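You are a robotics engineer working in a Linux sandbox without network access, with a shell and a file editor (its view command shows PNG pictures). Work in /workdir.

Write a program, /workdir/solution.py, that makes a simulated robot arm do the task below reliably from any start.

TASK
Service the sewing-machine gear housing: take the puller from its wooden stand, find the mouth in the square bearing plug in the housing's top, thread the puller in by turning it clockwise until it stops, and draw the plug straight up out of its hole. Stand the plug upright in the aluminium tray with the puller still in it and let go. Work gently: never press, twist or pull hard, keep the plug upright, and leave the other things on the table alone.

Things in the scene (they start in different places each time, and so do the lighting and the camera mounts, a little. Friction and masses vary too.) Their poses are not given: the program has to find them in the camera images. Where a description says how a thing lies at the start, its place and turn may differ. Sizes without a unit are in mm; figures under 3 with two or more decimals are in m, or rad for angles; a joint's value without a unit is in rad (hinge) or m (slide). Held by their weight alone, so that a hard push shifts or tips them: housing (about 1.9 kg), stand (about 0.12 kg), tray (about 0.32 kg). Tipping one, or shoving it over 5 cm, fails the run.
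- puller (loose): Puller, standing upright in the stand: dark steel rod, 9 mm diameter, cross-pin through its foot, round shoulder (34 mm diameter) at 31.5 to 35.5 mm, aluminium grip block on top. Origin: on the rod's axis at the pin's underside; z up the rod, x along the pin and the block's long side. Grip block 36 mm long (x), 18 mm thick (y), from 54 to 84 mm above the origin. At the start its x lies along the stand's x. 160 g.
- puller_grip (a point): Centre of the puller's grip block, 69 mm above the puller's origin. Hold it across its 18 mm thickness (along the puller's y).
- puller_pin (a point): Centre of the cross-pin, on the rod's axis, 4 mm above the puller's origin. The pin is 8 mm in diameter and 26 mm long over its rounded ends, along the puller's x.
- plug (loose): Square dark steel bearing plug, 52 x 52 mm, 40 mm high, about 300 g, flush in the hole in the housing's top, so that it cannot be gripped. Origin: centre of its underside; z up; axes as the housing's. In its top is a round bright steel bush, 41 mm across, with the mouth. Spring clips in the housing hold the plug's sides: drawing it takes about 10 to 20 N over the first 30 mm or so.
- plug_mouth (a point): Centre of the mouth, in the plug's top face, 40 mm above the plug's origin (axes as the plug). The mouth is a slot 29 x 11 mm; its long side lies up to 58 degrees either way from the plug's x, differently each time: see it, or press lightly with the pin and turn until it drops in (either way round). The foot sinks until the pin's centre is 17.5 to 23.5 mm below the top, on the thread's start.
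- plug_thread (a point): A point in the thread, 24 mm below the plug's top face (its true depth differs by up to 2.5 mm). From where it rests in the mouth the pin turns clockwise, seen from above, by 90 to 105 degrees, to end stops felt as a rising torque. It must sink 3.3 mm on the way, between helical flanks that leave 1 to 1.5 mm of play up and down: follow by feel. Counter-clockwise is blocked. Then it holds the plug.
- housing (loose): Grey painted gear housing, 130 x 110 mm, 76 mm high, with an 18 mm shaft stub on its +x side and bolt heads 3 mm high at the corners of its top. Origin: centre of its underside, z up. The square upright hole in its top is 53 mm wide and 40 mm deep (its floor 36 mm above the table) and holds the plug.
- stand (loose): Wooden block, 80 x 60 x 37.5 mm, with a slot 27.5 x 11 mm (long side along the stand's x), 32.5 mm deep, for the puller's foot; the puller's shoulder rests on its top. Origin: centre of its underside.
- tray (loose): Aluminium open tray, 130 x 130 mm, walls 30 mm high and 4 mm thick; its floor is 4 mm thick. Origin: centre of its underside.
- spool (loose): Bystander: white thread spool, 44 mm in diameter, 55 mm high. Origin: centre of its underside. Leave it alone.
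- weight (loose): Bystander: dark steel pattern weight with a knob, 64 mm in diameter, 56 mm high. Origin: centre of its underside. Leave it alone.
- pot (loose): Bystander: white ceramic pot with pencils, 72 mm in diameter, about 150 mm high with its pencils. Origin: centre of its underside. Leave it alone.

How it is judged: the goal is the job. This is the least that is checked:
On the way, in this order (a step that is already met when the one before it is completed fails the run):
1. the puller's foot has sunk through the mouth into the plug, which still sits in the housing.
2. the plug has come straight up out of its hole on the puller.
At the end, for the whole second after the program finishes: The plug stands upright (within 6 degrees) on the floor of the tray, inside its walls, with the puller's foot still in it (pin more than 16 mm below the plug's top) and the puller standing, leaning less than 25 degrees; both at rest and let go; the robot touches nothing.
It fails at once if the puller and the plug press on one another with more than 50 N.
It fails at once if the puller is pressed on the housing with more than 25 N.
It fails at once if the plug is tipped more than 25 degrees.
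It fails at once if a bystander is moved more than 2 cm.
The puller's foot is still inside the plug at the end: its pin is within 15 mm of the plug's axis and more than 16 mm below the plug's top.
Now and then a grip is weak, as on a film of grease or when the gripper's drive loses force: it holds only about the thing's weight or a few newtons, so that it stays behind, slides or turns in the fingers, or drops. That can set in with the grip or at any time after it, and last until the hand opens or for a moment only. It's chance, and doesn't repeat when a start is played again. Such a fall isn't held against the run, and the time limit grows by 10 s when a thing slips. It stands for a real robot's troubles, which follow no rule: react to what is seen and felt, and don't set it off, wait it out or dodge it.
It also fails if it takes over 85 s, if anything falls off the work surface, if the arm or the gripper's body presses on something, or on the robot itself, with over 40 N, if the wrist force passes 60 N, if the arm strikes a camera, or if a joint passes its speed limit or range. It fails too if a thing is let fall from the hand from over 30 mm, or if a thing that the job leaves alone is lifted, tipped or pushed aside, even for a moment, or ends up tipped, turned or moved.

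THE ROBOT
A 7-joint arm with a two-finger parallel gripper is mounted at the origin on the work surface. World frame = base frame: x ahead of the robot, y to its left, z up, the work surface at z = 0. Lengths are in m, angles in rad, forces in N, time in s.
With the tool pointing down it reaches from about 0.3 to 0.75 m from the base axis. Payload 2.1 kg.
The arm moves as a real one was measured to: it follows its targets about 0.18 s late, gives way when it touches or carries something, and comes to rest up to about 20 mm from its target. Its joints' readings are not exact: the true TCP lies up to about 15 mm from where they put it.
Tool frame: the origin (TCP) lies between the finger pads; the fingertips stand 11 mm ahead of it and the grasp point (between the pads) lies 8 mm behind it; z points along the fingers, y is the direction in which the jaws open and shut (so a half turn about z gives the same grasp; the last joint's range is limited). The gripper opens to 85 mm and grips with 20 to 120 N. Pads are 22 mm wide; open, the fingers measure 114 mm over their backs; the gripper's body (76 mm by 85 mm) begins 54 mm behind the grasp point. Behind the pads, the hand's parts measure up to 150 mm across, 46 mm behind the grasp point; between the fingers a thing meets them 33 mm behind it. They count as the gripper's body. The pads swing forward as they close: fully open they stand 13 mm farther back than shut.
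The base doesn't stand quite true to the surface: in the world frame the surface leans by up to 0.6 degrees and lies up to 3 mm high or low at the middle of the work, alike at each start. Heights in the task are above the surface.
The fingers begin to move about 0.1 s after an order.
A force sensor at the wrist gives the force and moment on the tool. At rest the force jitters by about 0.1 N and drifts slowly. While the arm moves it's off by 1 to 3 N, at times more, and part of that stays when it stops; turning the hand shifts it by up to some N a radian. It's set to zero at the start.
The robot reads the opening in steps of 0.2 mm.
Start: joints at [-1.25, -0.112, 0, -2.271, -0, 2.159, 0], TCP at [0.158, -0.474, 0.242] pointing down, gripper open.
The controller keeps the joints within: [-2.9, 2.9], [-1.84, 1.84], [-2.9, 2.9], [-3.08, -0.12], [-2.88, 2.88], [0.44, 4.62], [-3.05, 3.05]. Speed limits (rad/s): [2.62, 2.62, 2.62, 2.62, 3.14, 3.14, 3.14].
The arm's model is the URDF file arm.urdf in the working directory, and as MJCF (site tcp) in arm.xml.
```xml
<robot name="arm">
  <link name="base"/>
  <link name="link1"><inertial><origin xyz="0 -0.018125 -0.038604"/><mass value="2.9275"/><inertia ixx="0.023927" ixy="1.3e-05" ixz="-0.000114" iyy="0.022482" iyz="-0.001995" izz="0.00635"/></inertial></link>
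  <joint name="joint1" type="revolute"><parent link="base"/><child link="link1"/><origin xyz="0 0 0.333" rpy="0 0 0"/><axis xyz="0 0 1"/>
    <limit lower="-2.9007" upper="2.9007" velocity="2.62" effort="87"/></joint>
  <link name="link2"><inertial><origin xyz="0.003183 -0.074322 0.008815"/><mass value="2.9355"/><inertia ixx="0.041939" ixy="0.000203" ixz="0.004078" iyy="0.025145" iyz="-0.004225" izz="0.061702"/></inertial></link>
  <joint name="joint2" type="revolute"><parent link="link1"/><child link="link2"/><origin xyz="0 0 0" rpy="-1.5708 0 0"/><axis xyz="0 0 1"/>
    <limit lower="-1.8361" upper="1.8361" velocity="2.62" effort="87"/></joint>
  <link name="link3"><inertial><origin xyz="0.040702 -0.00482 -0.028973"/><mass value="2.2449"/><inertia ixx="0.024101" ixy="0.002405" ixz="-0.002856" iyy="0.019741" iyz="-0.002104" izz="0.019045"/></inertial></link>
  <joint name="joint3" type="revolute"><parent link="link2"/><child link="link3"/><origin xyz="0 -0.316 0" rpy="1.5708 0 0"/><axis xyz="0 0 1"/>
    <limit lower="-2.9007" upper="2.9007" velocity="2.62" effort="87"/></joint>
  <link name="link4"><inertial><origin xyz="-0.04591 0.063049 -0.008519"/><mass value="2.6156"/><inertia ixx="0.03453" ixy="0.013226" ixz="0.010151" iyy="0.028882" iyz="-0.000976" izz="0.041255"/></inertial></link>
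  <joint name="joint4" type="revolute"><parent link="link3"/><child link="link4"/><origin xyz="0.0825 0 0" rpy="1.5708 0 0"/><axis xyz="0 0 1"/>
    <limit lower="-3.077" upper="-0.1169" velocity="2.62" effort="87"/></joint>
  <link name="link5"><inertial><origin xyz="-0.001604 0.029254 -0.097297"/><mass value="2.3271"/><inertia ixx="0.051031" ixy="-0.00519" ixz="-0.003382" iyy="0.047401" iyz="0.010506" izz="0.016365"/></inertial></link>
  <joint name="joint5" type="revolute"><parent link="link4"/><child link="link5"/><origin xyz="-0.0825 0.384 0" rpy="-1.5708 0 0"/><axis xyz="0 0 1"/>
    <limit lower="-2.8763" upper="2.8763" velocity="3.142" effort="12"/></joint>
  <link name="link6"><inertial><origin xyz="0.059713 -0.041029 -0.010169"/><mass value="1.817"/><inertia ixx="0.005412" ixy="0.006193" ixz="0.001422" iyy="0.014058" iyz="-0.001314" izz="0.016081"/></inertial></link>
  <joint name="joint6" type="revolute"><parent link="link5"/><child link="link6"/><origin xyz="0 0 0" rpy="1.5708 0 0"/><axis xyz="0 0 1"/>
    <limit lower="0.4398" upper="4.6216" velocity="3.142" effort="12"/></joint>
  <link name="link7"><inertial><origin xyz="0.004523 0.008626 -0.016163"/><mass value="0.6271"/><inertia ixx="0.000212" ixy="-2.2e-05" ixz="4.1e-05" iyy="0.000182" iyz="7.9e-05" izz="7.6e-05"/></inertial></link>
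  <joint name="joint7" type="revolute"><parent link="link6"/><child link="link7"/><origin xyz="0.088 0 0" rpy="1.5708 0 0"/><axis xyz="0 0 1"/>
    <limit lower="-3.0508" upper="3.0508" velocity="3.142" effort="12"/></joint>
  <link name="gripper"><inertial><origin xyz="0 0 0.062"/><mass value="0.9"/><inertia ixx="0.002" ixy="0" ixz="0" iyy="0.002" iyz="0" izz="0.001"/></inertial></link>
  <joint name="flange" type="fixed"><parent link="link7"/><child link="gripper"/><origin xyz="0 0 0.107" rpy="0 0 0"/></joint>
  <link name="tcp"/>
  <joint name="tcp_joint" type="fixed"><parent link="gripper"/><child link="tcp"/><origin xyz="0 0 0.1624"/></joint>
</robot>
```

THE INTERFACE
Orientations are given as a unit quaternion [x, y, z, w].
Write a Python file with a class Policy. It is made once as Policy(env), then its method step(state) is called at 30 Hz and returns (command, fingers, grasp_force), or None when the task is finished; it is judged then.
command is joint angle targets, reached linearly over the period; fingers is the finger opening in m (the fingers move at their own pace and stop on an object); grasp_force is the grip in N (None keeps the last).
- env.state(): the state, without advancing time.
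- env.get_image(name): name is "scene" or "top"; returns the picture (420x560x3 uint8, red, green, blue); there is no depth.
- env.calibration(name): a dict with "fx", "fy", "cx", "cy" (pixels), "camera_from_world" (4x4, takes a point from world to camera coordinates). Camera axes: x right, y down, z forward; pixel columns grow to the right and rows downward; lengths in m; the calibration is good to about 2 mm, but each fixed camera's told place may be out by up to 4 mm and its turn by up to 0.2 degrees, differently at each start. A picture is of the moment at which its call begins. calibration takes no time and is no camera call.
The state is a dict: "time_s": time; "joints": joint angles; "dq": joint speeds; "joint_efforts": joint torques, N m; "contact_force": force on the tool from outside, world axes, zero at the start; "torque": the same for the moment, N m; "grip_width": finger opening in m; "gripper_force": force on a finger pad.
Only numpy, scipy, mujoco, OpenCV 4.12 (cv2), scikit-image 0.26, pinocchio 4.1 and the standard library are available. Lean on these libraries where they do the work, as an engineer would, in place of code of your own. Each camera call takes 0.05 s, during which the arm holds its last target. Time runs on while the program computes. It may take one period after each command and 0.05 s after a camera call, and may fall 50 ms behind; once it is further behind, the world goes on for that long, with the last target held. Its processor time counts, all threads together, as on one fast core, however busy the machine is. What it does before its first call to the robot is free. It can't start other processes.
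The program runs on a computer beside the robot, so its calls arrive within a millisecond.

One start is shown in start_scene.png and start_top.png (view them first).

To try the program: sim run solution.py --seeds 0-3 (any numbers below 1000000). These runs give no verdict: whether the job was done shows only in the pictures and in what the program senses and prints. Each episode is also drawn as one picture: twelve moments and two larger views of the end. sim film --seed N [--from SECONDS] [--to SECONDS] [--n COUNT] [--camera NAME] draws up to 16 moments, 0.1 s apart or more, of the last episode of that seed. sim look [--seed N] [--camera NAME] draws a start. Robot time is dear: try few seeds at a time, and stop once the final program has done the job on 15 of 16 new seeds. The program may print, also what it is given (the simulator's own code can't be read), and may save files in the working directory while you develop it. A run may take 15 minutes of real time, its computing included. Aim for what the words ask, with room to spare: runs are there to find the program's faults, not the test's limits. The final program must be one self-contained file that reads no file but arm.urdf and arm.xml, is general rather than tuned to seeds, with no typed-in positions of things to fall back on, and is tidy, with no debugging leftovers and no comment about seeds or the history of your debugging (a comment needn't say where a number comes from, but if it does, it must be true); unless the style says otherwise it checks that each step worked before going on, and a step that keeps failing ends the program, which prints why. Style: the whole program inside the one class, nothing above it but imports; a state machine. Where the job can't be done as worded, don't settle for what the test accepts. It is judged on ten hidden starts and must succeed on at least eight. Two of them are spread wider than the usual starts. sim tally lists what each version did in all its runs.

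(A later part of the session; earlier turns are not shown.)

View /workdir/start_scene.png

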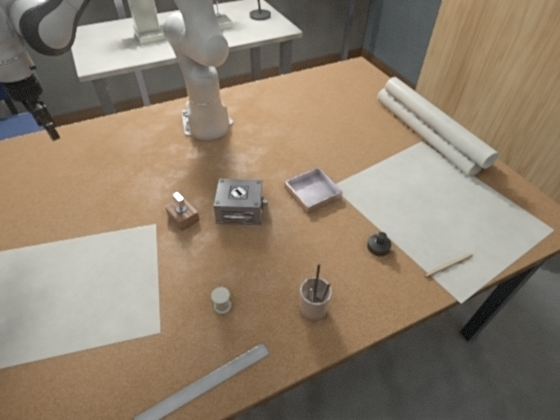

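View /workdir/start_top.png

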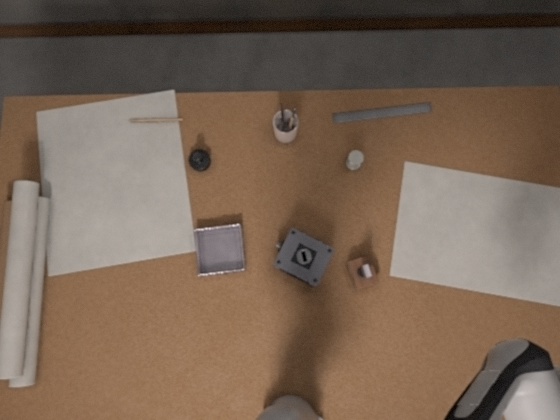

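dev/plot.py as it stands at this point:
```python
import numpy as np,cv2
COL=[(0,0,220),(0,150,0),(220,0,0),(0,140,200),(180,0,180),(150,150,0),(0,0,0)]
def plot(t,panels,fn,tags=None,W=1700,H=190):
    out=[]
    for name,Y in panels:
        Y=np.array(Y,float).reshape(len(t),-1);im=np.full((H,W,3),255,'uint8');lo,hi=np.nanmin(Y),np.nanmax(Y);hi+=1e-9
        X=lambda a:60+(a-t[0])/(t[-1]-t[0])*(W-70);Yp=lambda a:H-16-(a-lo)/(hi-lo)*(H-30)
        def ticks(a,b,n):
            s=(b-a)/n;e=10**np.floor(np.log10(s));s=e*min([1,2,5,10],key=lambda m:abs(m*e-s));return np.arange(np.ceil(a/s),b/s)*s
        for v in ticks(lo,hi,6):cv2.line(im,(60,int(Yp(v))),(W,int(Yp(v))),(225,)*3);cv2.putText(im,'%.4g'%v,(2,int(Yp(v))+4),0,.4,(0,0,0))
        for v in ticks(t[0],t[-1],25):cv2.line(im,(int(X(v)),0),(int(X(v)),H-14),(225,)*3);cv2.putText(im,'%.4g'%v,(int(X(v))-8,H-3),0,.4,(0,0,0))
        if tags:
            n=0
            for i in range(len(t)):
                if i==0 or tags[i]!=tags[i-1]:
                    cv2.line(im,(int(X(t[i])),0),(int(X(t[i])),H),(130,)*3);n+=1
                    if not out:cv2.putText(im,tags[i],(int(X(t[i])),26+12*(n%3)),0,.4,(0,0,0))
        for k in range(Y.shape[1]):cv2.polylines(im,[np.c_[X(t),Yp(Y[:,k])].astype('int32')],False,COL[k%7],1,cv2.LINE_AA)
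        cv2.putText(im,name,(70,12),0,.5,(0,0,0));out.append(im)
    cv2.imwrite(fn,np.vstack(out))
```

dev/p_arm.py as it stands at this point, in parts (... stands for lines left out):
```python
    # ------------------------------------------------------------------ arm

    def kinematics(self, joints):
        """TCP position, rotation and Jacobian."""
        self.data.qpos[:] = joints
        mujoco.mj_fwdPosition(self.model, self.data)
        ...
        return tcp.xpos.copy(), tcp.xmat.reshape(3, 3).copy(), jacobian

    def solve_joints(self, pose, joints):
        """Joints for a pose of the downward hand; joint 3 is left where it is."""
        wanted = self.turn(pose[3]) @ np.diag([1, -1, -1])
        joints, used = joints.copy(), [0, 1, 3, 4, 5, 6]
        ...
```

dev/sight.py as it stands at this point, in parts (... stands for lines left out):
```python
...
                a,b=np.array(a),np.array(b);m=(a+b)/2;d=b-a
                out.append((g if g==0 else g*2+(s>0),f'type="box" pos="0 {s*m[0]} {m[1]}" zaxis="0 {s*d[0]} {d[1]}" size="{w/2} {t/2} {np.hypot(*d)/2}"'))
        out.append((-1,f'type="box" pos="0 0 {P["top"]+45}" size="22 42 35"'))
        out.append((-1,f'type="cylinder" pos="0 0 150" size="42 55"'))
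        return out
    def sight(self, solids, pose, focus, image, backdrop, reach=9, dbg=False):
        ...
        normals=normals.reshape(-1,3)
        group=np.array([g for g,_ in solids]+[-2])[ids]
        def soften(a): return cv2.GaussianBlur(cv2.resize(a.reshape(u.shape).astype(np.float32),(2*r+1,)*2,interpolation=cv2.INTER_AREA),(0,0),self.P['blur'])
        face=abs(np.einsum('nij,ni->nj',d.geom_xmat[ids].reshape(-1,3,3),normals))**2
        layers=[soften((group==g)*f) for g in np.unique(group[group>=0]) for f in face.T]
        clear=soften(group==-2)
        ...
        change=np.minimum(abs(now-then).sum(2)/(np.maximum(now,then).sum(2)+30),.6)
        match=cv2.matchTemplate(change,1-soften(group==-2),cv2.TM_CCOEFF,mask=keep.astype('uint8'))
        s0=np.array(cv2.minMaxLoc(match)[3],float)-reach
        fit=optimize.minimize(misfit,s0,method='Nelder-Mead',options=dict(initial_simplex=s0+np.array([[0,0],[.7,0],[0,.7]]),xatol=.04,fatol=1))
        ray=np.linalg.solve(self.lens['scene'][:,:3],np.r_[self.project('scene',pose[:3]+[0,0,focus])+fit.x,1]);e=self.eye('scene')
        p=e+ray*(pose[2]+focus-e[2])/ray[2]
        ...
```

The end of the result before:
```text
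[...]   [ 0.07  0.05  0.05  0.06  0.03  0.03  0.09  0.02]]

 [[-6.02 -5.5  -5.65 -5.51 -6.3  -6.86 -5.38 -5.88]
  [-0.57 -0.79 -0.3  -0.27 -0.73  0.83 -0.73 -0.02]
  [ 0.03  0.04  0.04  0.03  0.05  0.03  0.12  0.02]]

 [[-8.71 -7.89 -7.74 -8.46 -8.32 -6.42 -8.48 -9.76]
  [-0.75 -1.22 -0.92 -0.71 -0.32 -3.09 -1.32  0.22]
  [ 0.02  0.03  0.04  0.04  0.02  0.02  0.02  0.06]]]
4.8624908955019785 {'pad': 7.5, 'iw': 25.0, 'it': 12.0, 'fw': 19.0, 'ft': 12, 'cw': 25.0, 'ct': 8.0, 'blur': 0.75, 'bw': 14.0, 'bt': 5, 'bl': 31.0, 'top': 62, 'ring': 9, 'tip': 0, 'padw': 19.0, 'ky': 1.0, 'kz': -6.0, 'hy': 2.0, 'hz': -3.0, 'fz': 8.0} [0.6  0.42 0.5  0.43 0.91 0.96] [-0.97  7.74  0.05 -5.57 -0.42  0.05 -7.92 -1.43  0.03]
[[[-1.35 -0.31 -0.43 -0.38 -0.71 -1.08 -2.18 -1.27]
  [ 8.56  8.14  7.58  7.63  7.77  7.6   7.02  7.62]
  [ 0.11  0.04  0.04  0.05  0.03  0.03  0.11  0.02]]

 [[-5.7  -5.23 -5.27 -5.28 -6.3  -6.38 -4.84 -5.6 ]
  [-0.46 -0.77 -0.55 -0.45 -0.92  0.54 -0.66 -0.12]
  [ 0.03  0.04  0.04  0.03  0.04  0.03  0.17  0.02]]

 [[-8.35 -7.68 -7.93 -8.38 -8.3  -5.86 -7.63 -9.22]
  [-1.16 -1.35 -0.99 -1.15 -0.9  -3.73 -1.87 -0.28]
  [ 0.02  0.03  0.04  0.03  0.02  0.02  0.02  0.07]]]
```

```bash
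cd /workdir; cat > solution.py <<'E'
from collections import Counter, deque

import cv2
import mujoco
import numpy as np
from scipy import ndimage, optimize
from scipy.spatial.transform import Rotation


class Policy:
    """Draws the bearing plug with the puller and stands it in the tray.

    A state machine: each state is a generator that yields once per control
    period and returns the name of the next state.

    A pose is (x, y, z, yaw). Things are placed as the scene camera sees them;
    adding self.offset gives the same place as the joint readings see it. The
    offset's height is found by touch, the rest by sighting the fingers.
    """

    DT = 1 / 30
    CAMERAS = ("scene", "top")
    UP = np.array([0.0, 0.0, 1.0, 0.0])
    MAX_TRIES = 3

    # The arm's springs, dampers and dry friction, and the steady torque it needs.
    HAND_LENGTH = 0.1624
    JOINT_STIFFNESS = [40, 30, 50, 25, 35, 25, 10]
    JOINT_DAMPING = [4, 6, 5, 5, 3, 2, 1]
    FLANGE_STIFFNESS = [400, 400, 400, 15, 15, 15]
    FLANGE_DAMPING = [37, 37, 37, 2, 2, 2]
    FRICTION = np.array([0.8, 1.2, 0.7, 1.05, 0.5, 0.55, 0.5])
    BIAS = np.array([-0.3, -1.75, 0, 0.75, 0, 0, 0])

    # Shapes as upright parts: (kind, length, width, bottom, top) in mm.
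    PLUG_FACE = [("box", 52, 52, 76, 76.1), ("cylinder", 41, 41, 76.1, 76.2)]
    HOUSING = [("box", 130, 110, 0, 76)] + PLUG_FACE
    MOUTH = [("box", 29, 11, 0, 0.1), ("cylinder", 41, 41, 0, 0.1)]
    STAND = [("box", 80, 60, 0, 37.5), ("cylinder", 34, 34, 37.5, 41.5), ("box", 36, 18, 60, 90)]
    TRAY = [("box", 130, 130, 0, 30), ("box", 122, 122, 30, 30.1)]
    AREA = (0.15, 0.87, -0.62, 0.62)
    CELL = 0.003

    HOUSING_TOP = 0.076
    FOOT_IN_STAND = 0.006
    PULLER_HEIGHT = 0.084
    GRIP_HEIGHT = 0.061  # TCP above the foot of the held puller
    FINGERTIP = 0.011
    OPEN = 0.045
    GRIP_FORCE = 80

    def __init__(self, env):
        cv2.setNumThreads(1)
        self.env = env
        self.model = mujoco.MjModel.from_xml_path("arm.xml")
        self.data = mujoco.MjData(self.model)
        self.lens = {}
        for camera in self.CAMERAS:
            c = env.calibration(camera)
            inner = np.array([[c["fx"], 0, c["cx"]], [0, c["fy"], c["cy"]], [0, 0, 1]])
            self.lens[camera] = inner @ np.asarray(c["camera_from_world"])[:3]

        self.bias, self.friction = self.BIAS.copy(), 0.9 * self.FRICTION
        self.touching = False
        self.lift = 0.0  # extra upward force asked of the arm
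        self.opening = self.OPEN
        self.offset = np.zeros(4)
        self.wrenches, self.free_readings = deque(maxlen=10), []
        self.tare, self.tare_yaw, self.turning_error = np.zeros(6), 0.0, 0j
        self.heights = deque(maxlen=12)
        self.sense(env.state())
        self.home, self.goal = self.pose.copy(), self.pose.copy()
        self.plan = deque([self.solve_joints(self.goal, self.state["joints"])] * 5, maxlen=5)

        self.states = {state.__name__: state for state in (
            self.survey, self.gauge, self.grasp, self.take, self.aim, self.insert, self.thread,
            self.draw, self.carry, self.lower, self.release)}
        self.setbacks = Counter()
        self.name = "survey"
        self.running = self.survey()

    def step(self, state):
        self.sense(state)
        while self.name in self.states:
            try:
                next(self.running)
                return self.servo(), self.opening, self.GRIP_FORCE
            except StopIteration as end:
                self.name = end.value
                if self.name in self.states:
                    self.running = self.states[self.name]()
        return None

    def fail(self, why):
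        print(f"Giving up in '{self.name}': {why}.")
        return "failed"

    def retry(self, state, why):
        """Go back to a state, unless the present one has failed too often."""
        self.setbacks[self.name] += 1
        if self.setbacks[self.name] > self.MAX_TRIES:
            return self.fail(why)
        print(f"{self.state['time_s']:.1f} s, '{self.name}': {why}; going to '{state}'.")
        return state

    # --------------------------------------------------------------- states

    def survey(self):
        """Find the housing, the mouth, the tray and the stand."""
        images = {camera: self.picture(camera, 2) for camera in self.CAMERAS}
        tones = {camera: self.tone(image) for camera, image in images.items()}
        scene = {"scene": tones["scene"]}
        self.backdrop = images["scene"]

        rough, score = self.search(self.HOUSING, tones)
        if score < 0.35:
            return self.retry("survey", "the housing is not to be seen")
        self.housing, from_top = (self.refine(self.HOUSING, rough, {c: tones[c]}) for c in self.CAMERAS)
        # Shift the top camera so that it agrees with the scene camera.
        self.lens["top"][:, 3] += self.lens["top"][:, :3] @ (from_top - self.housing)[:3]
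        self.mouth = self.find_mouth(tones)

        rough, score = self.search(self.TRAY, tones, [self.housing], np.pi / 2)
        if score < 0.35:
            return self.retry("survey", "the tray is not to be seen")
        self.tray = self.refine(self.TRAY, rough, tones)

        rough, score = self.search(self.STAND, tones, [self.housing, self.tray])
        if score < 0.28:
            return self.retry("survey", "the stand with the puller is not to be seen")
        self.stand = self.refine(self.STAND, self.refine(self.STAND, rough, tones), scene, (0, 1))
        self.puller = self.stand + self.FOOT_IN_STAND * self.UP
        self.puller[3] = self.nearest(self.puller[3], self.bearing(self.puller))
        yield
        return "gauge"

    def gauge(self):
        """Touch the puller's top with shut fingers to learn the hand's true height."""
        top = self.puller + (self.PULLER_HEIGHT + self.FINGERTIP) * self.UP
        yield from self.move(self.at_height(top, self.home[2]), top + 0.04 * self.UP, arc=True)
        yield from self.pause(0.2)
        if not self.sight_hand():
            return self.retry("gauge", "the fingers are not to be seen")
        self.opening = 0.0
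        yield from self.move(top + self.offset + 0.022 * self.UP)
        yield from self.zero_sensor()
        touched = yield from self.feel_down(top[2] - 0.022, 0.012)
        self.offset[2] = self.pose[2] - top[2] if touched else 0.0
        yield from self.move(self.goal + 0.02 * self.UP)
        self.opening = self.OPEN
        yield from self.pause(0.5)
        if not (touched and self.sight_hand()):
            return self.retry("gauge", "the puller's top is not where it was seen")
        yield from self.move(top + self.offset + 0.004 * self.UP)
        return "grasp"

    def grasp(self):
        """Close the fingers on the grip block."""
        grip = self.puller + self.offset + self.GRIP_HEIGHT * self.UP
        blocked = yield from self.feel_down(grip[2], 0.035, 4)
        if blocked or not (yield from self.close_hand()):
            yield from self.open_hand()
            yield from self.move(self.goal + 0.07 * self.UP)
            return self.retry("gauge", "the fingers did not close on the grip block")
        return "take"

    def take(self):
        """Lift the puller out of its stand."""
        yield from self.move(self.goal + 0.045 * self.UP, pace=0.6)
        if not self.holding():
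            return self.fail("the puller stayed behind")
        return "aim"

    def aim(self):
        """Bring the pin just above the mouth, in line with the slot."""
        over = self.mouth + self.offset + self.GRIP_HEIGHT * self.UP
        high = over + 0.085 * self.UP
        yield from self.move(self.at_height(self.goal, high[2]), high)
        yield from self.pause(0.3)
        if not self.holding():
            return self.fail("the puller fell")
        self.sight_hand()
        self.in_hand = self.sight_puller()
        yield from self.move(self.mouth + self.offset - self.in_hand + 0.008 * self.UP)
        yield from self.zero_sensor()
        return "insert"

    def insert(self):
        """Press lightly, circling if need be, until the foot rests on the thread."""
        self.touching = True
        top = self.mouth[2] + self.offset[2] - self.in_hand[2]
        yield from self.press_home(top - 0.036)
        if self.pose[2] > top - 0.014:
            top = self.pose[2]
            yield from self.circle()
            yield from self.press_home(top - 0.036)
        if self.pose[2] > top - 0.014:
            return self.retry("aim", "the pin did not drop into the mouth")
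        self.entry_yaw = self.pose[3]
        return "thread"

    def thread(self):
        """Turn clockwise, following the helix by feel, until the torque rises."""
        speed = 0.0
        while self.felt()[5] < 0.2:
            turned = self.entry_yaw - self.goal[3]
            if turned > np.radians(125):
                return self.fail("no end stop was felt")
            speed = min(speed + 1.5 * self.DT, np.clip(2 * (np.radians(90) - turned), 0.12, 0.5))
            self.goal[3] -= speed * self.DT
            self.comply(1.5)
            yield
        self.goal[3] = self.pose[3] + 0.005
        for _ in range(12):
            self.comply(0)
            yield
        return "draw"

    def draw(self):
        """Pull straight up, with no more force than the clips call for."""
        self.seat = self.pose.copy()
        while self.pose[2] < self.seat[2] + 0.05:
            if not self.holding():
                return self.fail("slipped")
            if self.felt()[2] < -38:
                return self.fail("the plug is stuck")
            lag = self.goal[2] - self.pose[2]
            self.goal[2] += np.clip(5 * (0.007 - lag), 0, 0.02) * self.DT
            self.lift += 3000 * (lag - 0.001) * self.DT
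            self.give_way()
            yield
        self.touching = False
        yield from self.move(self.at_height(self.goal, self.seat[2] + 0.062))
        yield from self.pause(0.3)
        if self.felt(8)[2] > -1.3:
            return self.fail("the plug did not come")
        return "carry"

    def carry(self):
        """Take the plug over the tray."""
        over = np.r_[self.tray[:2] + self.offset[:2], self.goal[2:]]
        yield from self.move(over, self.at_height(over, self.seat[2] - 0.032 + 0.016))
        yield from self.zero_sensor()
        return "lower"

    def lower(self):
        """Set the plug down until the tray bears its weight."""
        if not (yield from self.feel_down(self.goal[2] - 0.035, 0.012, 4.5)):
            return self.fail("the tray's floor was not felt")
        yield from self.pause(0.3)
        return "release"

    def release(self):
        """Let go and withdraw."""
        yield from self.open_hand()
        yield from self.move(self.goal + 0.12 * self.UP, pace=0.8)
        yield from self.pause(0.2)
        self.picture("scene")
        return "done"

    # ------------------------------------------------------- moves by feel

    def holding(self):
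        return 0.015 < self.state["grip_width"] < 0.022

    def close_hand(self):
        """Close slowly; tell whether the grip block is between the pads."""
        for self.opening in np.linspace(0.03, 0.012, 14):
            yield
        self.opening = 0.0
        yield from self.pause(0.4)
        return self.holding()

    def open_hand(self):
        for self.opening in np.linspace(0.016, 0.026, 8):
            yield
        self.opening = self.OPEN
        yield from self.pause(0.35)

    def zero_sensor(self):
        """Tare at rest, and fit the part of the sensor's error that turns with the hand."""
        yield from self.pause(0.4)
        self.tare, self.tare_yaw = np.mean(list(self.wrenches)[-7:], axis=0), self.pose[3]
        heading, force = np.array(self.free_readings).T
        heading -= heading.mean()
        self.turning_error = np.vdot(heading, force) / (np.vdot(heading, heading) + 3)

    def felt(self, count=2):
        """Mean wrench over the last few readings, less the tare."""
        drift = self.turning_error * (np.exp(1j * self.pose[3]) - np.exp(1j * self.tare_yaw))
        return np.mean(list(self.wrenches)[-count:], axis=0) - self.tare - [drift.real, drift.imag, 0, 0, 0, 0]

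    def feel_down(self, lowest, speed, force=2.0):
        """Go down until something pushes back; tell whether it did."""
        now = 0.0
        while self.goal[2] > lowest:
            if self.felt()[2] > force:
                self.goal[2] = self.pose[2]
                return True
            now = min(now + 0.15 * self.DT, speed, 0.006 + 5 * (self.goal[2] - lowest))
            self.goal[2] -= now * self.DT
            yield
        return False

    def give_way(self):
        """Yield to sideways force for one period."""
        force = self.felt()[:2]
        size = np.linalg.norm(force)
        if size > 1.0:
            self.goal[:2] += force / size * min(0.002 * (size - 1.0), 0.01) * self.DT

    def comply(self, press, speed=0.014):
        """For one period, yield sideways and seek a given downward force."""
        self.give_way()
        self.goal[2] += np.clip(0.003 * (self.felt()[2] - press), -speed, speed) * self.DT

    def press_home(self, lowest):
        """Sink under a light press until the hand stops or gets too low."""
        self.heights.clear()
        for _ in range(round(6 / self.DT)):
            still = len(self.heights) == self.heights.maxlen and np.ptp(self.heights) < 0.0004
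            if self.pose[2] < lowest or (still and self.felt(5)[2] > 3):
                return
            self.comply(5)
            yield

    def circle(self):
        """Slide the pin in a growing spiral, twisting a little, until it starts to drop."""
        level, before = self.pose[2], np.zeros(4)
        for t in np.arange(0, 6, self.DT):
            if self.pose[2] < level - 0.003:
                return
            angle = 9 * (np.sqrt(t + 0.25) - 0.5)
            now = np.array([0.00045 * angle * np.cos(angle), 0.00045 * angle * np.sin(angle), 0, 0.06 * np.sin(5 * t)])
            self.goal += now - before
            before = now
            self.comply(4)
            yield

    # ------------------------------------------------------------------ arm

    def kinematics(self, joints):
        """TCP position, rotation and Jacobian."""
        self.data.qpos[:] = joints
        mujoco.mj_fwdPosition(self.model, self.data)
        tcp, jacobian = self.data.site("tcp"), np.zeros((6, 7))
        mujoco.mj_jacSite(self.model, self.data, jacobian[:3], jacobian[3:], tcp.id)
        return tcp.xpos.copy(), tcp.xmat.reshape(3, 3).copy(), jacobian

    def solve_joints(self, pose, joints):
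        """Joints for a pose of the downward hand; joint 3 is left where it is."""
        wanted = self.turn(pose[3]) @ np.diag([1, -1, -1])
        joints, used = np.array(joints), [0, 1, 3, 4, 5, 6]
        for _ in range(3):
            position, rotation, jacobian = self.kinematics(joints)
            error = np.r_[pose[:3] - position, Rotation.from_matrix(wanted @ rotation.T).as_rotvec()]
            joints[used] += np.linalg.solve(jacobian[:, used], error)
        return joints

    def sense(self, state):
        self.state = state
        joints = state["joints"]
        position, rotation, _ = self.kinematics(joints)
        self.pose = np.r_[position, self.nearest(self.bearing(rotation[:, 0]), joints[0] - joints[6], 2 * np.pi)]
        self.heights.append(position[2])
        self.wrenches.append(np.r_[state["contact_force"], state["torque"]])
        if not self.touching:
            self.free_readings.append((np.exp(1j * self.pose[3]), complex(*state["contact_force"][:2])))

    def servo(self):
        """Joint targets that make the soft, sticky, late arm follow self.goal closely."""
        self.plan.append(self.solve_joints(self.goal, self.plan[-1]))
        speeds = np.diff(self.plan, axis=0) / self.DT
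        error = 0.6 * self.plan[-4] + 0.4 * self.plan[-3] - self.state["joints"]

        _, rotation, jacobian = self.kinematics(self.state["joints"])
        flange = jacobian.copy()
        flange[:3] -= np.cross(jacobian[3:].T, self.HAND_LENGTH * rotation[:, 2]).T
        stiffness = np.diag(self.JOINT_STIFFNESS) + flange.T * self.FLANGE_STIFFNESS @ flange
        damping = np.diag(self.JOINT_DAMPING) + flange.T * self.FLANGE_DAMPING @ flange
        inertial = np.zeros(7)
        missing = stiffness @ error * 0.005 / max(abs(error).max(), 0.005)
        self.bias += 2 * missing * self.DT
        if not self.touching:
            mujoco.mj_mulM(self.model, self.data, inertial, (speeds[-1] - speeds[-3]) / (2 * self.DT))
            creeping = np.clip(speeds[-4] / 0.01, -1, 1) * (abs(speeds).max() < 0.25)
            self.friction = np.clip(self.friction + creeping * missing * self.DT,
                                    0.6 * self.FRICTION, 1.3 * self.FRICTION)
        sliding = np.clip(speeds[-1] / 0.005 + error / 0.0015, -1, 1)
        torque = (inertial + damping @ speeds[-1] + 0.5 * stiffness @ error + self.friction * sliding
                  + self.bias + jacobian[2] * self.lift)
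        target = self.plan[-1] + np.linalg.solve(stiffness, torque)
        return np.clip(target, *(self.model.jnt_range + [0.03, -0.03]).T)

    def move(self, *waypoints, pace=1.0, arc=False):
        """Go smoothly through the waypoints, in straight lines or in arcs round the base."""
        path = np.array([self.goal, *waypoints])
        spans = np.maximum(np.sqrt(12 * np.linalg.norm(np.diff(path[:, :3], axis=0), axis=1)),
                           0.4 + abs(np.diff(path[:, 3]))) / pace
        if arc:
            path[:, :2] = np.c_[np.hypot(path[:, 0], path[:, 1]), self.bearing(path.T)]
        begins = np.r_[0, np.cumsum(spans[:-1] - 0.35)]
        for t in np.arange(self.DT, begins[-1] + spans[-1] + self.DT, self.DT):
            u = np.clip((t - begins) / spans, 0, 1)
            self.goal = path[0] + u ** 3 * (10 - 15 * u + 6 * u * u) @ np.diff(path, axis=0)
            if arc:
                self.goal[:2] = self.goal[0] * self.turn(self.goal[1])[:2, 0]
            yield

    def pause(self, seconds):
        for _ in range(round(seconds / self.DT)):
            yield

    # ------------------------------------------------------------- geometry

    @staticmethod
    def turn(yaw):
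        c, s = np.cos(yaw), np.sin(yaw)
        return np.array([[c, -s, 0], [s, c, 0], [0, 0, 1]])

    @staticmethod
    def bearing(vector):
        return np.arctan2(vector[1], vector[0])

    @staticmethod
    def nearest(angle, near, period=np.pi):
        """The angle, give or take whole periods, that is closest to another."""
        return near + (angle - near + period / 2) % period - period / 2

    @staticmethod
    def at_height(pose, height):
        return np.array([pose[0], pose[1], height, pose[3]])

    @staticmethod
    def cast(geoms, eye, rays):
        """For each ray from the eye: the MJCF geom it hits (or -1), how far, and the normal in that geom's axes."""
        body = "".join(f"<geom {geom}/>" for geom in geoms)
        model = mujoco.MjModel.from_xml_string(f"<mujoco><worldbody>{body}</worldbody></mujoco>")
        data = mujoco.MjData(model)
        mujoco.mj_kinematics(model, data)
        rays = rays / np.linalg.norm(rays, axis=1)[:, None]
        hit, distance, normal = np.zeros(len(rays), np.int32), np.zeros(len(rays)), np.zeros(rays.size)
        mujoco.mj_multiRay(model, data, eye, rays.ravel(), None, True, -1, hit, distance, normal, len(rays), 1e4)
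        return hit, distance, np.einsum("nij,ni->nj", data.geom_xmat[hit].reshape(-1, 3, 3), normal.reshape(-1, 3))

    # -------------------------------------------------------------- cameras

    def picture(self, camera, count=1):
        return np.mean([self.env.get_image(camera) for _ in range(count)], axis=0, dtype=np.float32)

    def project(self, camera, points):
        p = points @ self.lens[camera][:, :3].T + self.lens[camera][:, 3]
        return p[..., :2] / p[..., 2:]

    def eye(self, camera):
        return -np.linalg.solve(self.lens[camera][:, :3], self.lens[camera][:, 3])

    def plan_view(self, camera, image, corner, cell, shape):
        """The picture resampled on a level grid: columns along x, rows along y."""
        to_world = np.array([[cell, 0, corner[0]], [0, cell, corner[1]], [0, 0, corner[2]], [0, 0, 1]])
        return cv2.warpPerspective(image, self.lens[camera] @ to_world, shape,
                                   flags=cv2.INTER_CUBIC | cv2.WARP_INVERSE_MAP, borderMode=cv2.BORDER_REPLICATE)

    @staticmethod
    def tone(image):
        """Log brightness and two colour ratios, in which edges depend little on the light."""
        mix = np.array([[1 / 3, 1 / 3, 1 / 3], [1, 0, -1], [1, -2, 1]], np.float32)
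        return cv2.transform(np.log(image + 25), mix)

    @staticmethod
    def tensor(tone):
        """The structure tensor (xx, xy, yy), summed over the channels."""
        gx, gy = (cv2.Scharr(tone, -1, *order, scale=1 / 32) for order in ((1, 0), (0, 1)))
        return [cv2.transform(a * b, np.ones((1, 3), np.float32)) for a, b in ((gx, gx), (gx, gy), (gy, gy))]

    # ------------------------------------------ finding things by their edges

    @staticmethod
    def corners(part):
        return np.array([[1, 1], [-1, 1], [-1, -1], [1, -1]]) * part[1:3] / 2

    def rim(self, part, height):
        """Points and tangents round a part's outline."""
        if part[0] == "cylinder":
            a = np.linspace(0, 2 * np.pi, int(1.5 * part[1]), endpoint=False)
            flat, along = np.c_[np.cos(a), np.sin(a)] * part[1] / 2, np.c_[-np.sin(a), np.cos(a)]
        else:
            corners, flat, along = self.corners(part), [], []
            for a, b in zip(corners, np.roll(corners, -1, 0)):
                side = np.linalg.norm(b - a)
                for s in np.linspace(2, side - 2, int(side / 2)):
                    flat.append(a + (b - a) * s / side)
                    along.append((b - a) / side)
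        return np.c_[flat, np.full(len(flat), height)] / 1000, np.c_[along, np.zeros(len(flat))]

    def search(self, parts, tones, taken=(), period=np.pi):
        """The pose on the table where the parts' top outlines match best, and the score (at most 1)."""
        x0, x1, y0, y1 = self.AREA
        xs, ys = np.arange(x0, x1, self.CELL), np.arange(y0, y1, self.CELL)
        yaws = np.arange(0, period, np.radians(6))
        score = np.zeros((len(yaws), len(ys), len(xs)), np.float32)
        for part in parts:
            field = 0
            for camera, tone in tones.items():
                view = self.plan_view(camera, tone, (x0, y0, part[4] / 1000), self.CELL, (len(xs), len(ys)))
                xx, xy, yy = self.tensor(view)
                field = field + np.dstack([xx - yy, 2 * xy]) / (xx + yy + 0.03 ** 2)[..., None]
            field = cv2.split(cv2.GaussianBlur(field, (0, 0), 0.7))
            points, tangents = self.rim(part, part[4])
            for k, yaw in enumerate(yaws):
                cells = np.rint(points @ self.turn(yaw).T / self.CELL).astype(int)[:, :2]
                reach = abs(cells).max()
                doubled = 2 * (self.bearing(tangents.T) + yaw) + np.pi
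                for layer, weights in zip(field, (np.cos(doubled), np.sin(doubled))):
                    kernel = np.zeros((2 * reach + 1,) * 2, np.float32)
                    np.add.at(kernel, (cells[:, 1] + reach, cells[:, 0] + reach), weights / len(cells))
                    score[k] += cv2.filter2D(layer, -1, kernel)
        for centre in taken:
            score[:, np.hypot(xs - centre[0], ys[:, None] - centre[1]) < 0.085] = -np.inf
        k, j, i = np.unravel_index(score.argmax(), score.shape)
        return np.array([xs[i], ys[j], 0, yaws[k]]), score[k, j, i] / (len(parts) * len(tones))

    def visible_edges(self, parts, pose, camera):
        """Points and tangents, in the thing's own axes, of the edges that a camera sees."""
        eye = (self.eye(camera) - pose[:3]) @ self.turn(pose[3])
        edges, geoms = [], []
        for part in parts:
            kind, length, width, bottom, top = part
            edges += [self.rim(part, z) for z in ((bottom, top) if top - bottom > 1 else (top,))]
            if kind == "box":
                size, posts = (length, width, top - bottom), self.corners(part)
            else:
                size, posts = (length, top - bottom), np.outer([1, -1], self.turn(self.bearing(eye))[:2, 1]) * length / 2
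            for z in np.arange(bottom + 2, top - 1, 2):
                edges.append((np.c_[posts, np.full(len(posts), z)] / 1000, np.tile([0, 0, 1], (len(posts), 1))))
            halves = " ".join(str(s / 2000) for s in size)
            geoms.append(f'type="{kind}" pos="0 0 {(bottom + top) / 2000}" size="{halves}"')
        points, tangents = (np.vstack(e) for e in zip(*edges))
        hit, distance, _ = self.cast(geoms, eye, points - eye)
        seen = (hit < 0) | (distance > np.linalg.norm(points - eye, axis=1) - 0.001)
        return points[seen], tangents[seen]

    def refine(self, parts, pose, tones, free=(0, 1, 3)):
        """Adjust the free coordinates of a pose until the thing's edges lie on the pictures' edges."""
        views = [(c, self.tensor(tone), *self.visible_edges(parts, pose, c)) for c, tone in tones.items()]
        unit = np.diag([0.001, 0.001, 0.001, 0.02])[list(free)]

        def cost(change):
            trial, total = pose + change @ unit, 0
            rotation = self.turn(trial[3])
            for camera, tensor, points, tangents in views:
                pixels = self.project(camera, points @ rotation.T + trial[:3])
                along = self.project(camera, (points + 0.001 * tangents) @ rotation.T + trial[:3]) - pixels
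                tx, ty = along.T / np.linalg.norm(along, axis=1)
                xx, xy, yy = (cv2.remap(t, np.float32([pixels]), None, cv2.INTER_CUBIC)[0] for t in tensor)
                across = np.sqrt(np.maximum(xx * ty * ty - 2 * xy * tx * ty + yy * tx * tx, 0))
                total -= np.mean(across / (across + 0.1))
            return total

        simplex = np.vstack([-np.ones(len(free)), 2 * np.eye(len(free))])
        fit = optimize.minimize(cost, simplex[0], method="Nelder-Mead",
                                options={"initial_simplex": simplex, "xatol": 0.05})
        return pose + fit.x @ unit

    def find_mouth(self, tones):
        """The mouth's pose, turned so that the wrist has room for the thread."""
        centre = self.refine(self.PLUG_FACE, self.housing, tones, (0, 1)) + self.HOUSING_TOP * self.UP
        slot = np.mgrid[-0.013:0.013:14j, -0.004:0.004:5j, 0:1].reshape(3, -1).T

        def brightness(yaw):
            points = slot @ self.turn(yaw).T + centre[:3]
            return sum(cv2.remap(tone, np.float32([self.project(camera, points)]), None, cv2.INTER_CUBIC)[..., 0].mean()
                       for camera, tone in tones.items())

        centre[3] = min(np.radians(np.arange(0, 180, 2)), key=brightness)
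        mouth = self.refine(self.MOUTH, self.refine(self.MOUTH, centre, tones), {"scene": tones["scene"]}, (0, 1))
        mouth[3] = self.nearest(mouth[3], self.bearing(mouth) + np.radians(55))
        return mouth

    # ------------------------------------- sighting the hand and what it holds

    def hand_solids(self):
        """The hand as (name, MJCF geom) in mm from the TCP, z up, at its present opening."""
        half = self.state["grip_width"] * 500
        swing = np.array([half - 5.7, -np.sqrt(57.5 ** 2 - (half - 5.7) ** 2)])
        root = np.array([13.2, 90.7])
        knuckle = root + swing
        heel, tip = knuckle + [19, 3.5], knuckle[1] - 44.5
        elbow = [30.6, 96.7] + 31.7 * self.turn(self.bearing(swing) + 0.99)[:2, 0]
        bars = [("pad", (half + 3.75, tip), (half + 3.75, tip + 37.5), 18, 7.5),
                ("pad", (half + 10, tip + 7.5), (half + 10, tip + 40), 12, 5),
                ("inner{}", root, knuckle - [0, 4], 24, 10),
                ("heel{}", (half + 4, tip + 44), heel, 16, 12),
                ("outer{}", heel, elbow, 23, 9)]
        solids = [("unknown", 'type="box" pos="0 0 107" size="22 42 35"'),
                  ("unknown", 'type="cylinder" pos="0 0 150" size="42 55"')]
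        for name, a, b, width, thickness in bars:
            (y, z), (dy, dz) = np.add(a, b) / 2, np.subtract(b, a) / 2
            solids += [(name.format(side), f'type="box" pos="0 {side * y} {z}" zaxis="0 {side * dy} {dz}" '
                                           f'size="{width / 2} {thickness / 2} {np.hypot(dy, dz)}"') for side in (-1, 1)]
        return solids

    def puller_solids(self):
        """The held puller, in the same terms as the hand."""
        foot = -1000 * self.GRIP_HEIGHT
        return [("pin", f'type="capsule" pos="0 0 {foot + 4}" zaxis="1 0 0" size="4 9"'),
                ("rod", f'type="cylinder" pos="0 0 {foot + 28}" size="4.5 26"'),
                ("shoulder", f'type="cylinder" pos="0 0 {foot + 33.5}" size="17 2"'),
                ("block", f'type="box" pos="0 0 {foot + 69}" size="18 9 15"')]

    def sight(self, image, solids, wanted, depth, margin):
        """Match the wanted solids, some depth below the TCP, to the scene picture.

        They are drawn over the empty backdrop, each face in the colour that fits best.
        Returns their level displacement and the share of the picture's change left unexplained.
        """
        radius, fine, reach = 26, 3, 11
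        pose, eye = self.pose - self.offset, self.eye("scene")
        focus = pose[:3] - [0, 0, depth]
        expected = self.project("scene", focus)
        centre, to_ray = np.rint(expected), np.linalg.inv(self.lens["scene"][:, :3])
        ticks = (np.arange((2 * radius + 1) * fine) + 0.5) / fine - 0.5 - radius
        u, v = np.meshgrid(ticks + centre[0], ticks + centre[1])
        rays = np.dstack([u, v, np.ones_like(u)]).reshape(-1, 3) @ to_ray.T @ self.turn(pose[3])
        names, geoms = zip(*solids)
        hit, _, normal = self.cast(geoms, 1000 * (eye - pose[:3]) @ self.turn(pose[3]), rays)

        def cover(chosen, weight=1):
            share = np.float32(np.isin([*names, "nothing"], chosen)[hit] * weight).reshape(u.shape)
            return cv2.GaussianBlur(cv2.resize(share, (2 * radius + 1,) * 2, interpolation=cv2.INTER_AREA), (0, 0), 0.85)

        used = (ndimage.distance_transform_edt(cover(wanted) < 0.3) <= margin) & (cover("unknown") < 0.05)
        faces = np.array([cover(name, side)[used] for name in sorted(set(names)) for side in normal.T ** 2], float)
        basis = np.linalg.qr(faces[faces.sum(axis=1) > 1].T)[0]
        pixels, clear = np.argwhere(used)[:, ::-1] - radius, cover("nothing")
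        shading = clear[used][:, None] * np.c_[np.ones(len(pixels)), pixels / radius]

        def misfit(shift):
            now, then = (cv2.remap(i, np.float32([pixels + centre + shift]), None, cv2.INTER_CUBIC)[0]
                         for i in (image, self.backdrop))
            terms = np.dstack([then[:, :, None] * shading[:, None], now]).reshape(len(pixels), -1)
            terms = (terms - basis @ (basis.T @ terms)).reshape(-1, 4)
            left = terms[:, 3] - terms[:, :3] @ np.linalg.lstsq(terms[:, :3], terms[:, 3], rcond=None)[0]
            return (left @ left) / np.sum((now - then * np.sum(now * then) / np.sum(then * then)) ** 2)

        now, then = (cv2.getRectSubPix(i, (2 * (radius + reach) + 1,) * 2, tuple(centre)) for i in (image, self.backdrop))
        change = np.minimum(abs(now - then).sum(axis=2) / (np.maximum(now, then).sum(axis=2) + 30), 0.6)
        match = cv2.matchTemplate(change, 1 - clear, cv2.TM_CCOEFF, mask=np.uint8(used))
        start = np.array(cv2.minMaxLoc(match)[3], float) - reach
        fit = optimize.minimize(misfit, start, method="Nelder-Mead", bounds=np.c_[start - 2, start + 2],
                                options={"initial_simplex": start + 0.7 * np.eye(3, 2), "xatol": 0.04, "fatol": 1})
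        ray = to_ray @ np.r_[expected + fit.x, 1]
        return (eye + ray * (focus[2] - eye[2]) / ray[2] - focus)[:2], fit.fun

    def sight_hand(self):
        """Correct the level part of the offset from where the fingers are seen."""
        shift, misfit = self.sight(self.picture("scene"), self.hand_solids() + (self.puller_solids() if self.holding() else []), "pad", 0, 9)
        if misfit < 0.4:
            self.offset[:2] -= shift
        return misfit < 0.4

    def sight_puller(self):
        shift, misfit = self.sight(self.picture("scene"), self.hand_solids() + self.puller_solids(), ["pin", "rod", "shoulder"], 0.045, 3)
        return np.r_[shift, -self.GRIP_HEIGHT, 0]
E
cat > dev/wrap.py <<'E'

import pickle, hashlib, os, traceback
np.set_printoptions(precision=1,suppress=True,linewidth=200)
_P=Policy
class Policy(_P):
    def __init__(s,env):
        s.log=[];s.pics=[];s.notes=[];super().__init__(env);s.cal={n:env.calibration(n) for n in s.CAMERAS}
        s.id=hashlib.md5(np.array(s.cal['top']['camera_from_world']).tobytes()).hexdigest()[:6];print('ID',s.id)
        s.fh=open(f'/workdir/data/r_{s.id}.pkl','wb');s.put('cal',s.cal);s.last=None;s.line=''
    def put(s,k,v): pickle.dump((k,v),s.fh);s.fh.flush()
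    def picture(s,c,count=1):
        im=super().picture(c,count);s.put('pic',dict(name=s.name,cam=c,im=im.round().astype('uint8'),state=s.state,pose=s.pose.copy(),offset=s.offset.copy()));return im
    def sight(s,*a,**k):
        r=super().sight(*a,**k);s.put('note','%.1f %s sight %s %s %.2f off %s'%(s.state['time_s'],s.name,a[2],r[0]*1e3,r[1],s.offset[:3]*1e3));return r
    def search(s,*a,**k):
        r=super().search(*a,**k);s.put('note','search %s %.2f'%(r[0]*[1e3,1e3,1e3,57.3],r[1]));return r
    def step(s,st):
        r=super().step(st)
        s.put('log',dict(st,goal=s.goal.copy(),pose=s.pose,name=s.name,felt=s.felt(1),lift=s.lift,cmd=r[0] if r else st['joints'],fr=s.friction.copy(),bias=s.bias.copy(),offset=s.offset.copy()))
        if s.name!=s.last:
            s.last=s.name;s.put('vars',{k:np.copy(v) for k,v in vars(s).items() if k in('mouth','housing','tray','stand','puller','in_hand','seat','entry_yaw','pot')})
        if r is None: print('END',s.name,'%.1f'%st['time_s'])
        return r
E
cat > dev/go.sh <<'E'
cd /workdir; cat solution.py dev/wrap.py $2 > dev/run.py; sim run dev/run.py --seeds $1 > dev/out.txt; grep -v "drawn, picture" dev/out.txt; grep "drawn" dev/out.txt | tail -1
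awk '/^seed [0-9]+:/{s=$2;sub(":","",s)} /^ +ID /{print "mv data/r_"$2".pkl data/run"s".pkl"}' dev/out.txt | sh
E
cat > dev/show.py <<'E'
import sys,pickle,numpy as np;sys.path.insert(0,'/workdir/dev')
from plot import plot
np.set_printoptions(precision=1,suppress=True,linewidth=200)
def load(n):
    D=dict(log=[],pic=[],note=[],vars=[],cal=[]);f=open(f'/workdir/data/run{n}.pkl','rb')
    while True:
        try:k,v=pickle.load(f)
        except Exception:return D
        D[k].append(v)
if __name__=='__main__':
    D=load(sys.argv[1]);print('\n'.join(D['note']));L=D['log']
    if len(sys.argv)>2:L=[l for l in L if float(sys.argv[2])<l['time_s']<float(sys.argv[3])]
    g=lambda k:np.array([l[k] for l in L]);G=g('goal')[:,:4];P=g('pose')[:,:4];E=P-.6*np.roll(G,3,0)-.4*np.roll(G,2,0);E[:3]=0;m=D['vars'][-1]['mouth']
    plot(g('time_s'),[('z',P[:,2]*1e3),('xy-mouth',np.clip((P-g('offset')[:,:4]-m[:4])[:,:2]*1e3,-8,8)),('yaw',P[:,3]*57.3),('err',E*[1e3,1e3,1e3,57.3]),('F',g('felt')[:,:3]),('Mxy',g('felt')[:,3:5]),('Mz',g('felt')[:,5]),('width,force/4',np.c_[np.clip(g('grip_width')*1e3,10,25),g('gripper_force')/4])],'/workdir/pics/p.png',list(g('name')),H=170)
E
bash dev/go.sh 3; python3 dev/show.py 3
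```

View /workdir/pics/p.png

```text
seed 3: ran (37.51 s, 1.76 s of it while the program computed)
  peaks (forces smoothed over 0.04 s; joint_speed as a share of its limit): {'wrist_N': 16.57, 'joint_speed': 0.59}
  printed:
    ID 624d8c
    END done 36.2
1 run
seed 3 drawn, picture: /workdir/pics/film_21_3.png
search [492.  25.   0.  48.] 0.74
search [ 492. -248.    0.   78.] 0.74
search [552. 232.   0.   0.] 0.53
6.1 gauge sight pad [-1.5 -3.7] 0.05 off [0. 0. 0.]
9.1 gauge sight pad [-8.6  6.6] 0.05 off [1.5 3.7 9.8]
15.9 aim sight pad [-31.2  19. ] 0.15 off [10.1 -2.9  9.8]
15.9 aim sight ['pin', 'rod', 'shoulder'] [ 32.  -19.7] 0.05 off [ 41.3 -21.9   9.8]
```

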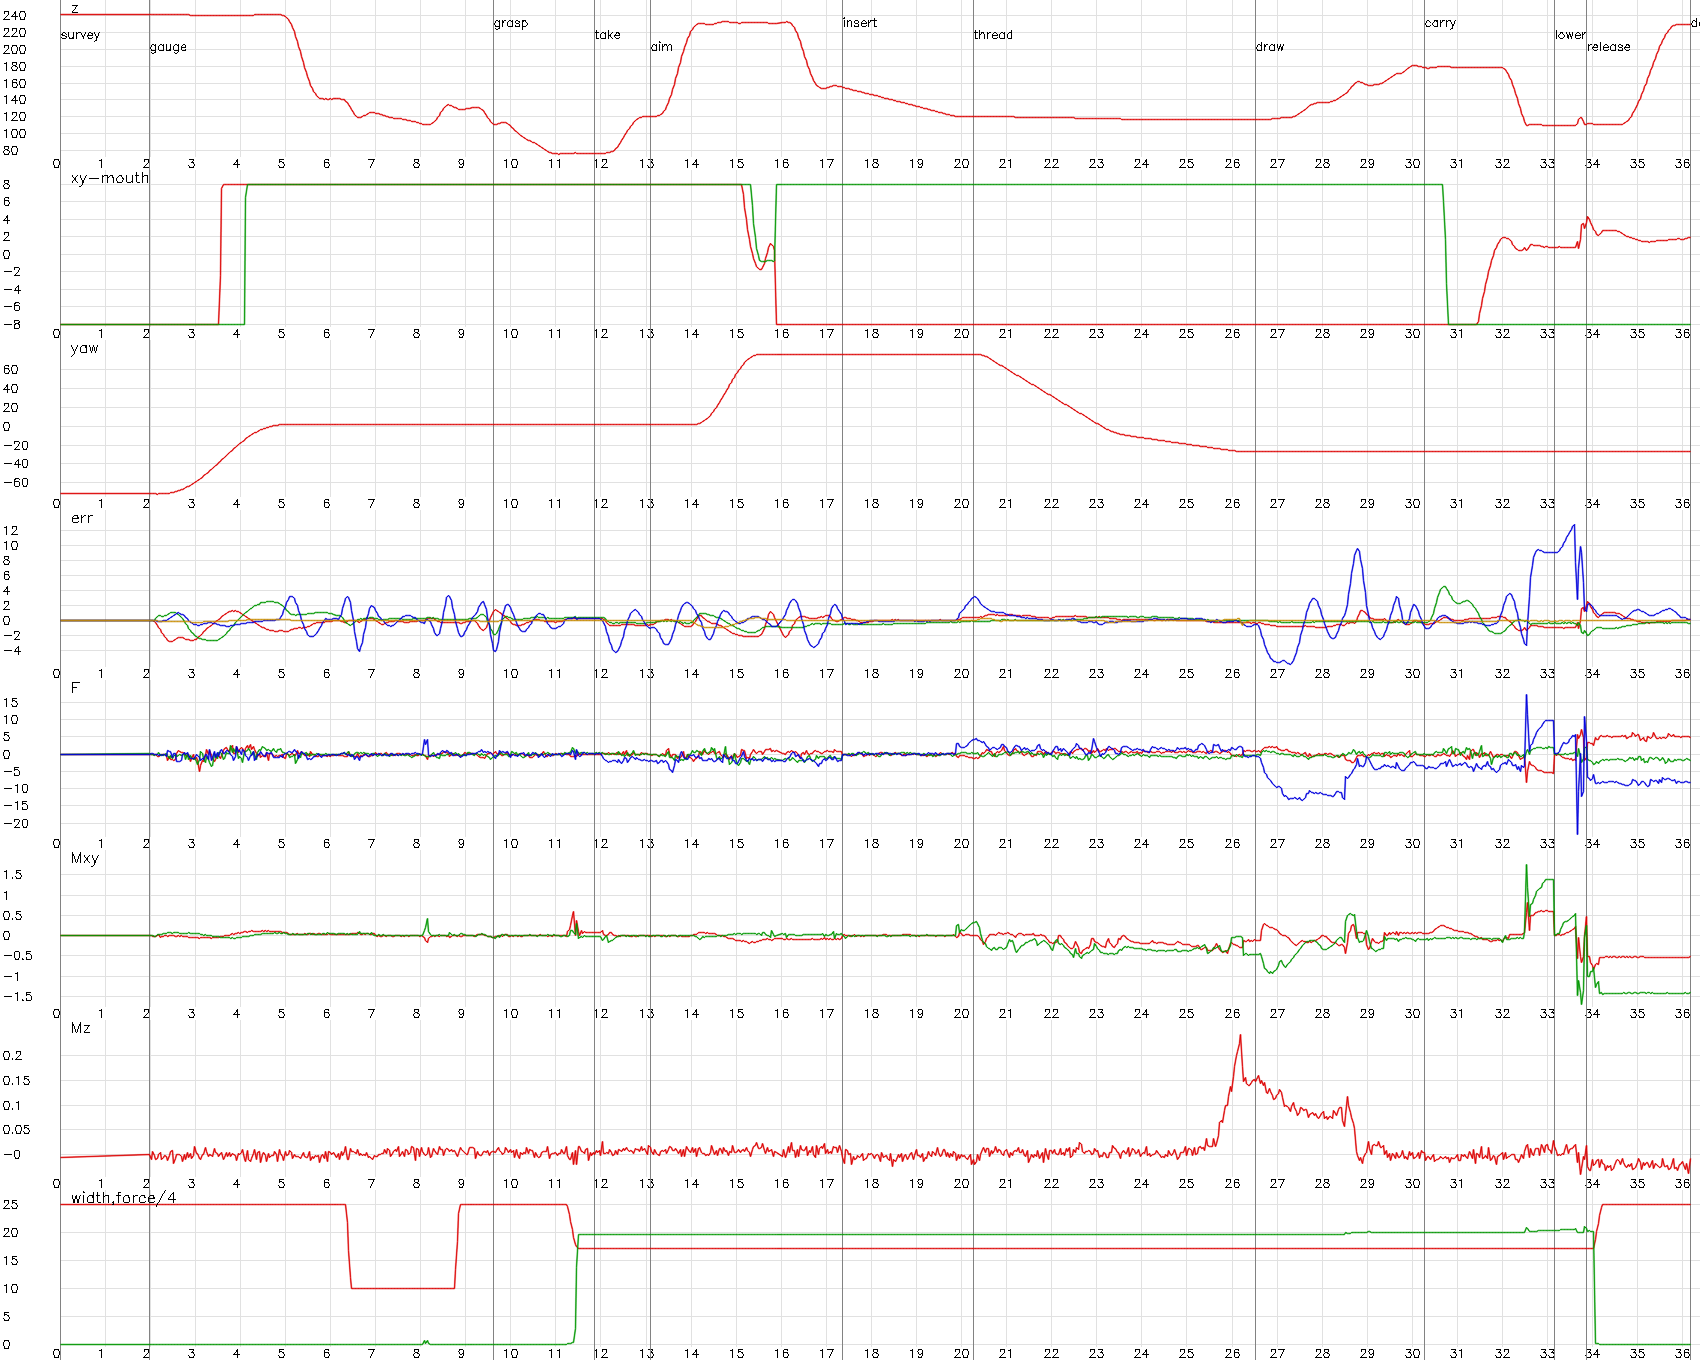

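View /workdir/pics/film_21_3.png

```bash
cd /workdir; cat > dev/a7.py <<'E'
import sys;sys.path.insert(0,'dev')
from show import *
import mujoco
from scipy import ndimage
np.set_printoptions(precision=2)
L=[l for l in load(3)['log'] if 2.2<l['time_s']<19.5];g=lambda k:np.array([l[k] for l in L]);t=g('time_s');Q=g('joints')
m=mujoco.MjModel.from_xml_path('arm.xml');d=mujoco.MjData(m)
V=np.gradient(Q,t,axis=0);A=ndimage.gaussian_filter1d(np.gradient(V,t,axis=0),.7,axis=0);R=[];MA=[]
for i in range(len(t)):
    d.qpos[:]=Q[i];d.qvel[:]=V[i];d.qacc[:]=A[i];mujoco.mj_inverse(m,d);R.append(L[i]['joint_efforts']-d.qfrc_bias);MA.append(d.qfrc_inverse-d.qfrc_bias)
R=np.array(R);MA=np.array(MA)
for j in(0,1,3,5,6):
    k=abs(V[:,j])>.015;X=np.c_[MA[:,j],np.sign(V[:,j]),V[:,j],t*0+1,t>12.2][k];s=np.linalg.lstsq(X,R[k,j],rcond=None)[0];print(j,s,(X@s-R[k,j]).std())
print(L[-1]['fr'],L[-1]['bias'],np.unique(np.diff(t).round(3)))
E
python3 dev/a7.py
```

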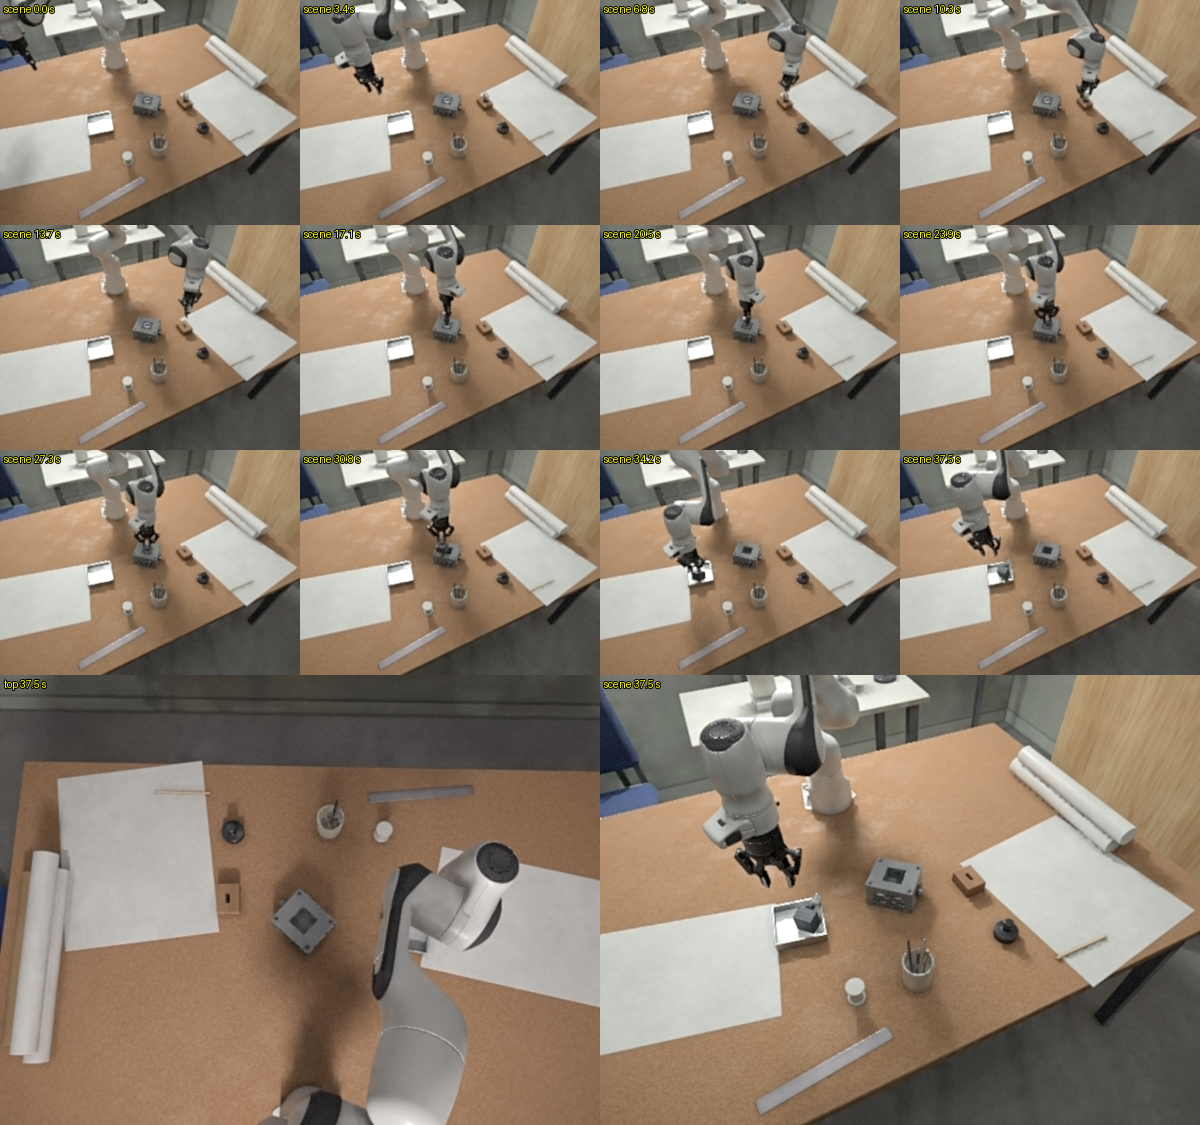

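```text
0 [ 1.12  0.83  0.46 -0.35  0.14] 0.07004091648185522
1 [ 1.11  1.27  0.72 -1.9  -0.68] 0.1910842301377983
3 [1.1  1.05 0.15 0.78 0.79] 0.12459444892045773
5 [ 1.37  0.59 -0.06  0.02  0.2 ] 0.047638279347161805
6 [ 1.89  0.5   0.04 -0.01  0.01] 0.026661388193382048
[0.64 1.45 0.63 1.2  0.45 0.52 0.47] [ 0.09 -2.72  0.34  1.69  0.05  0.38  0.11] [0.03 0.08 0.13]
```

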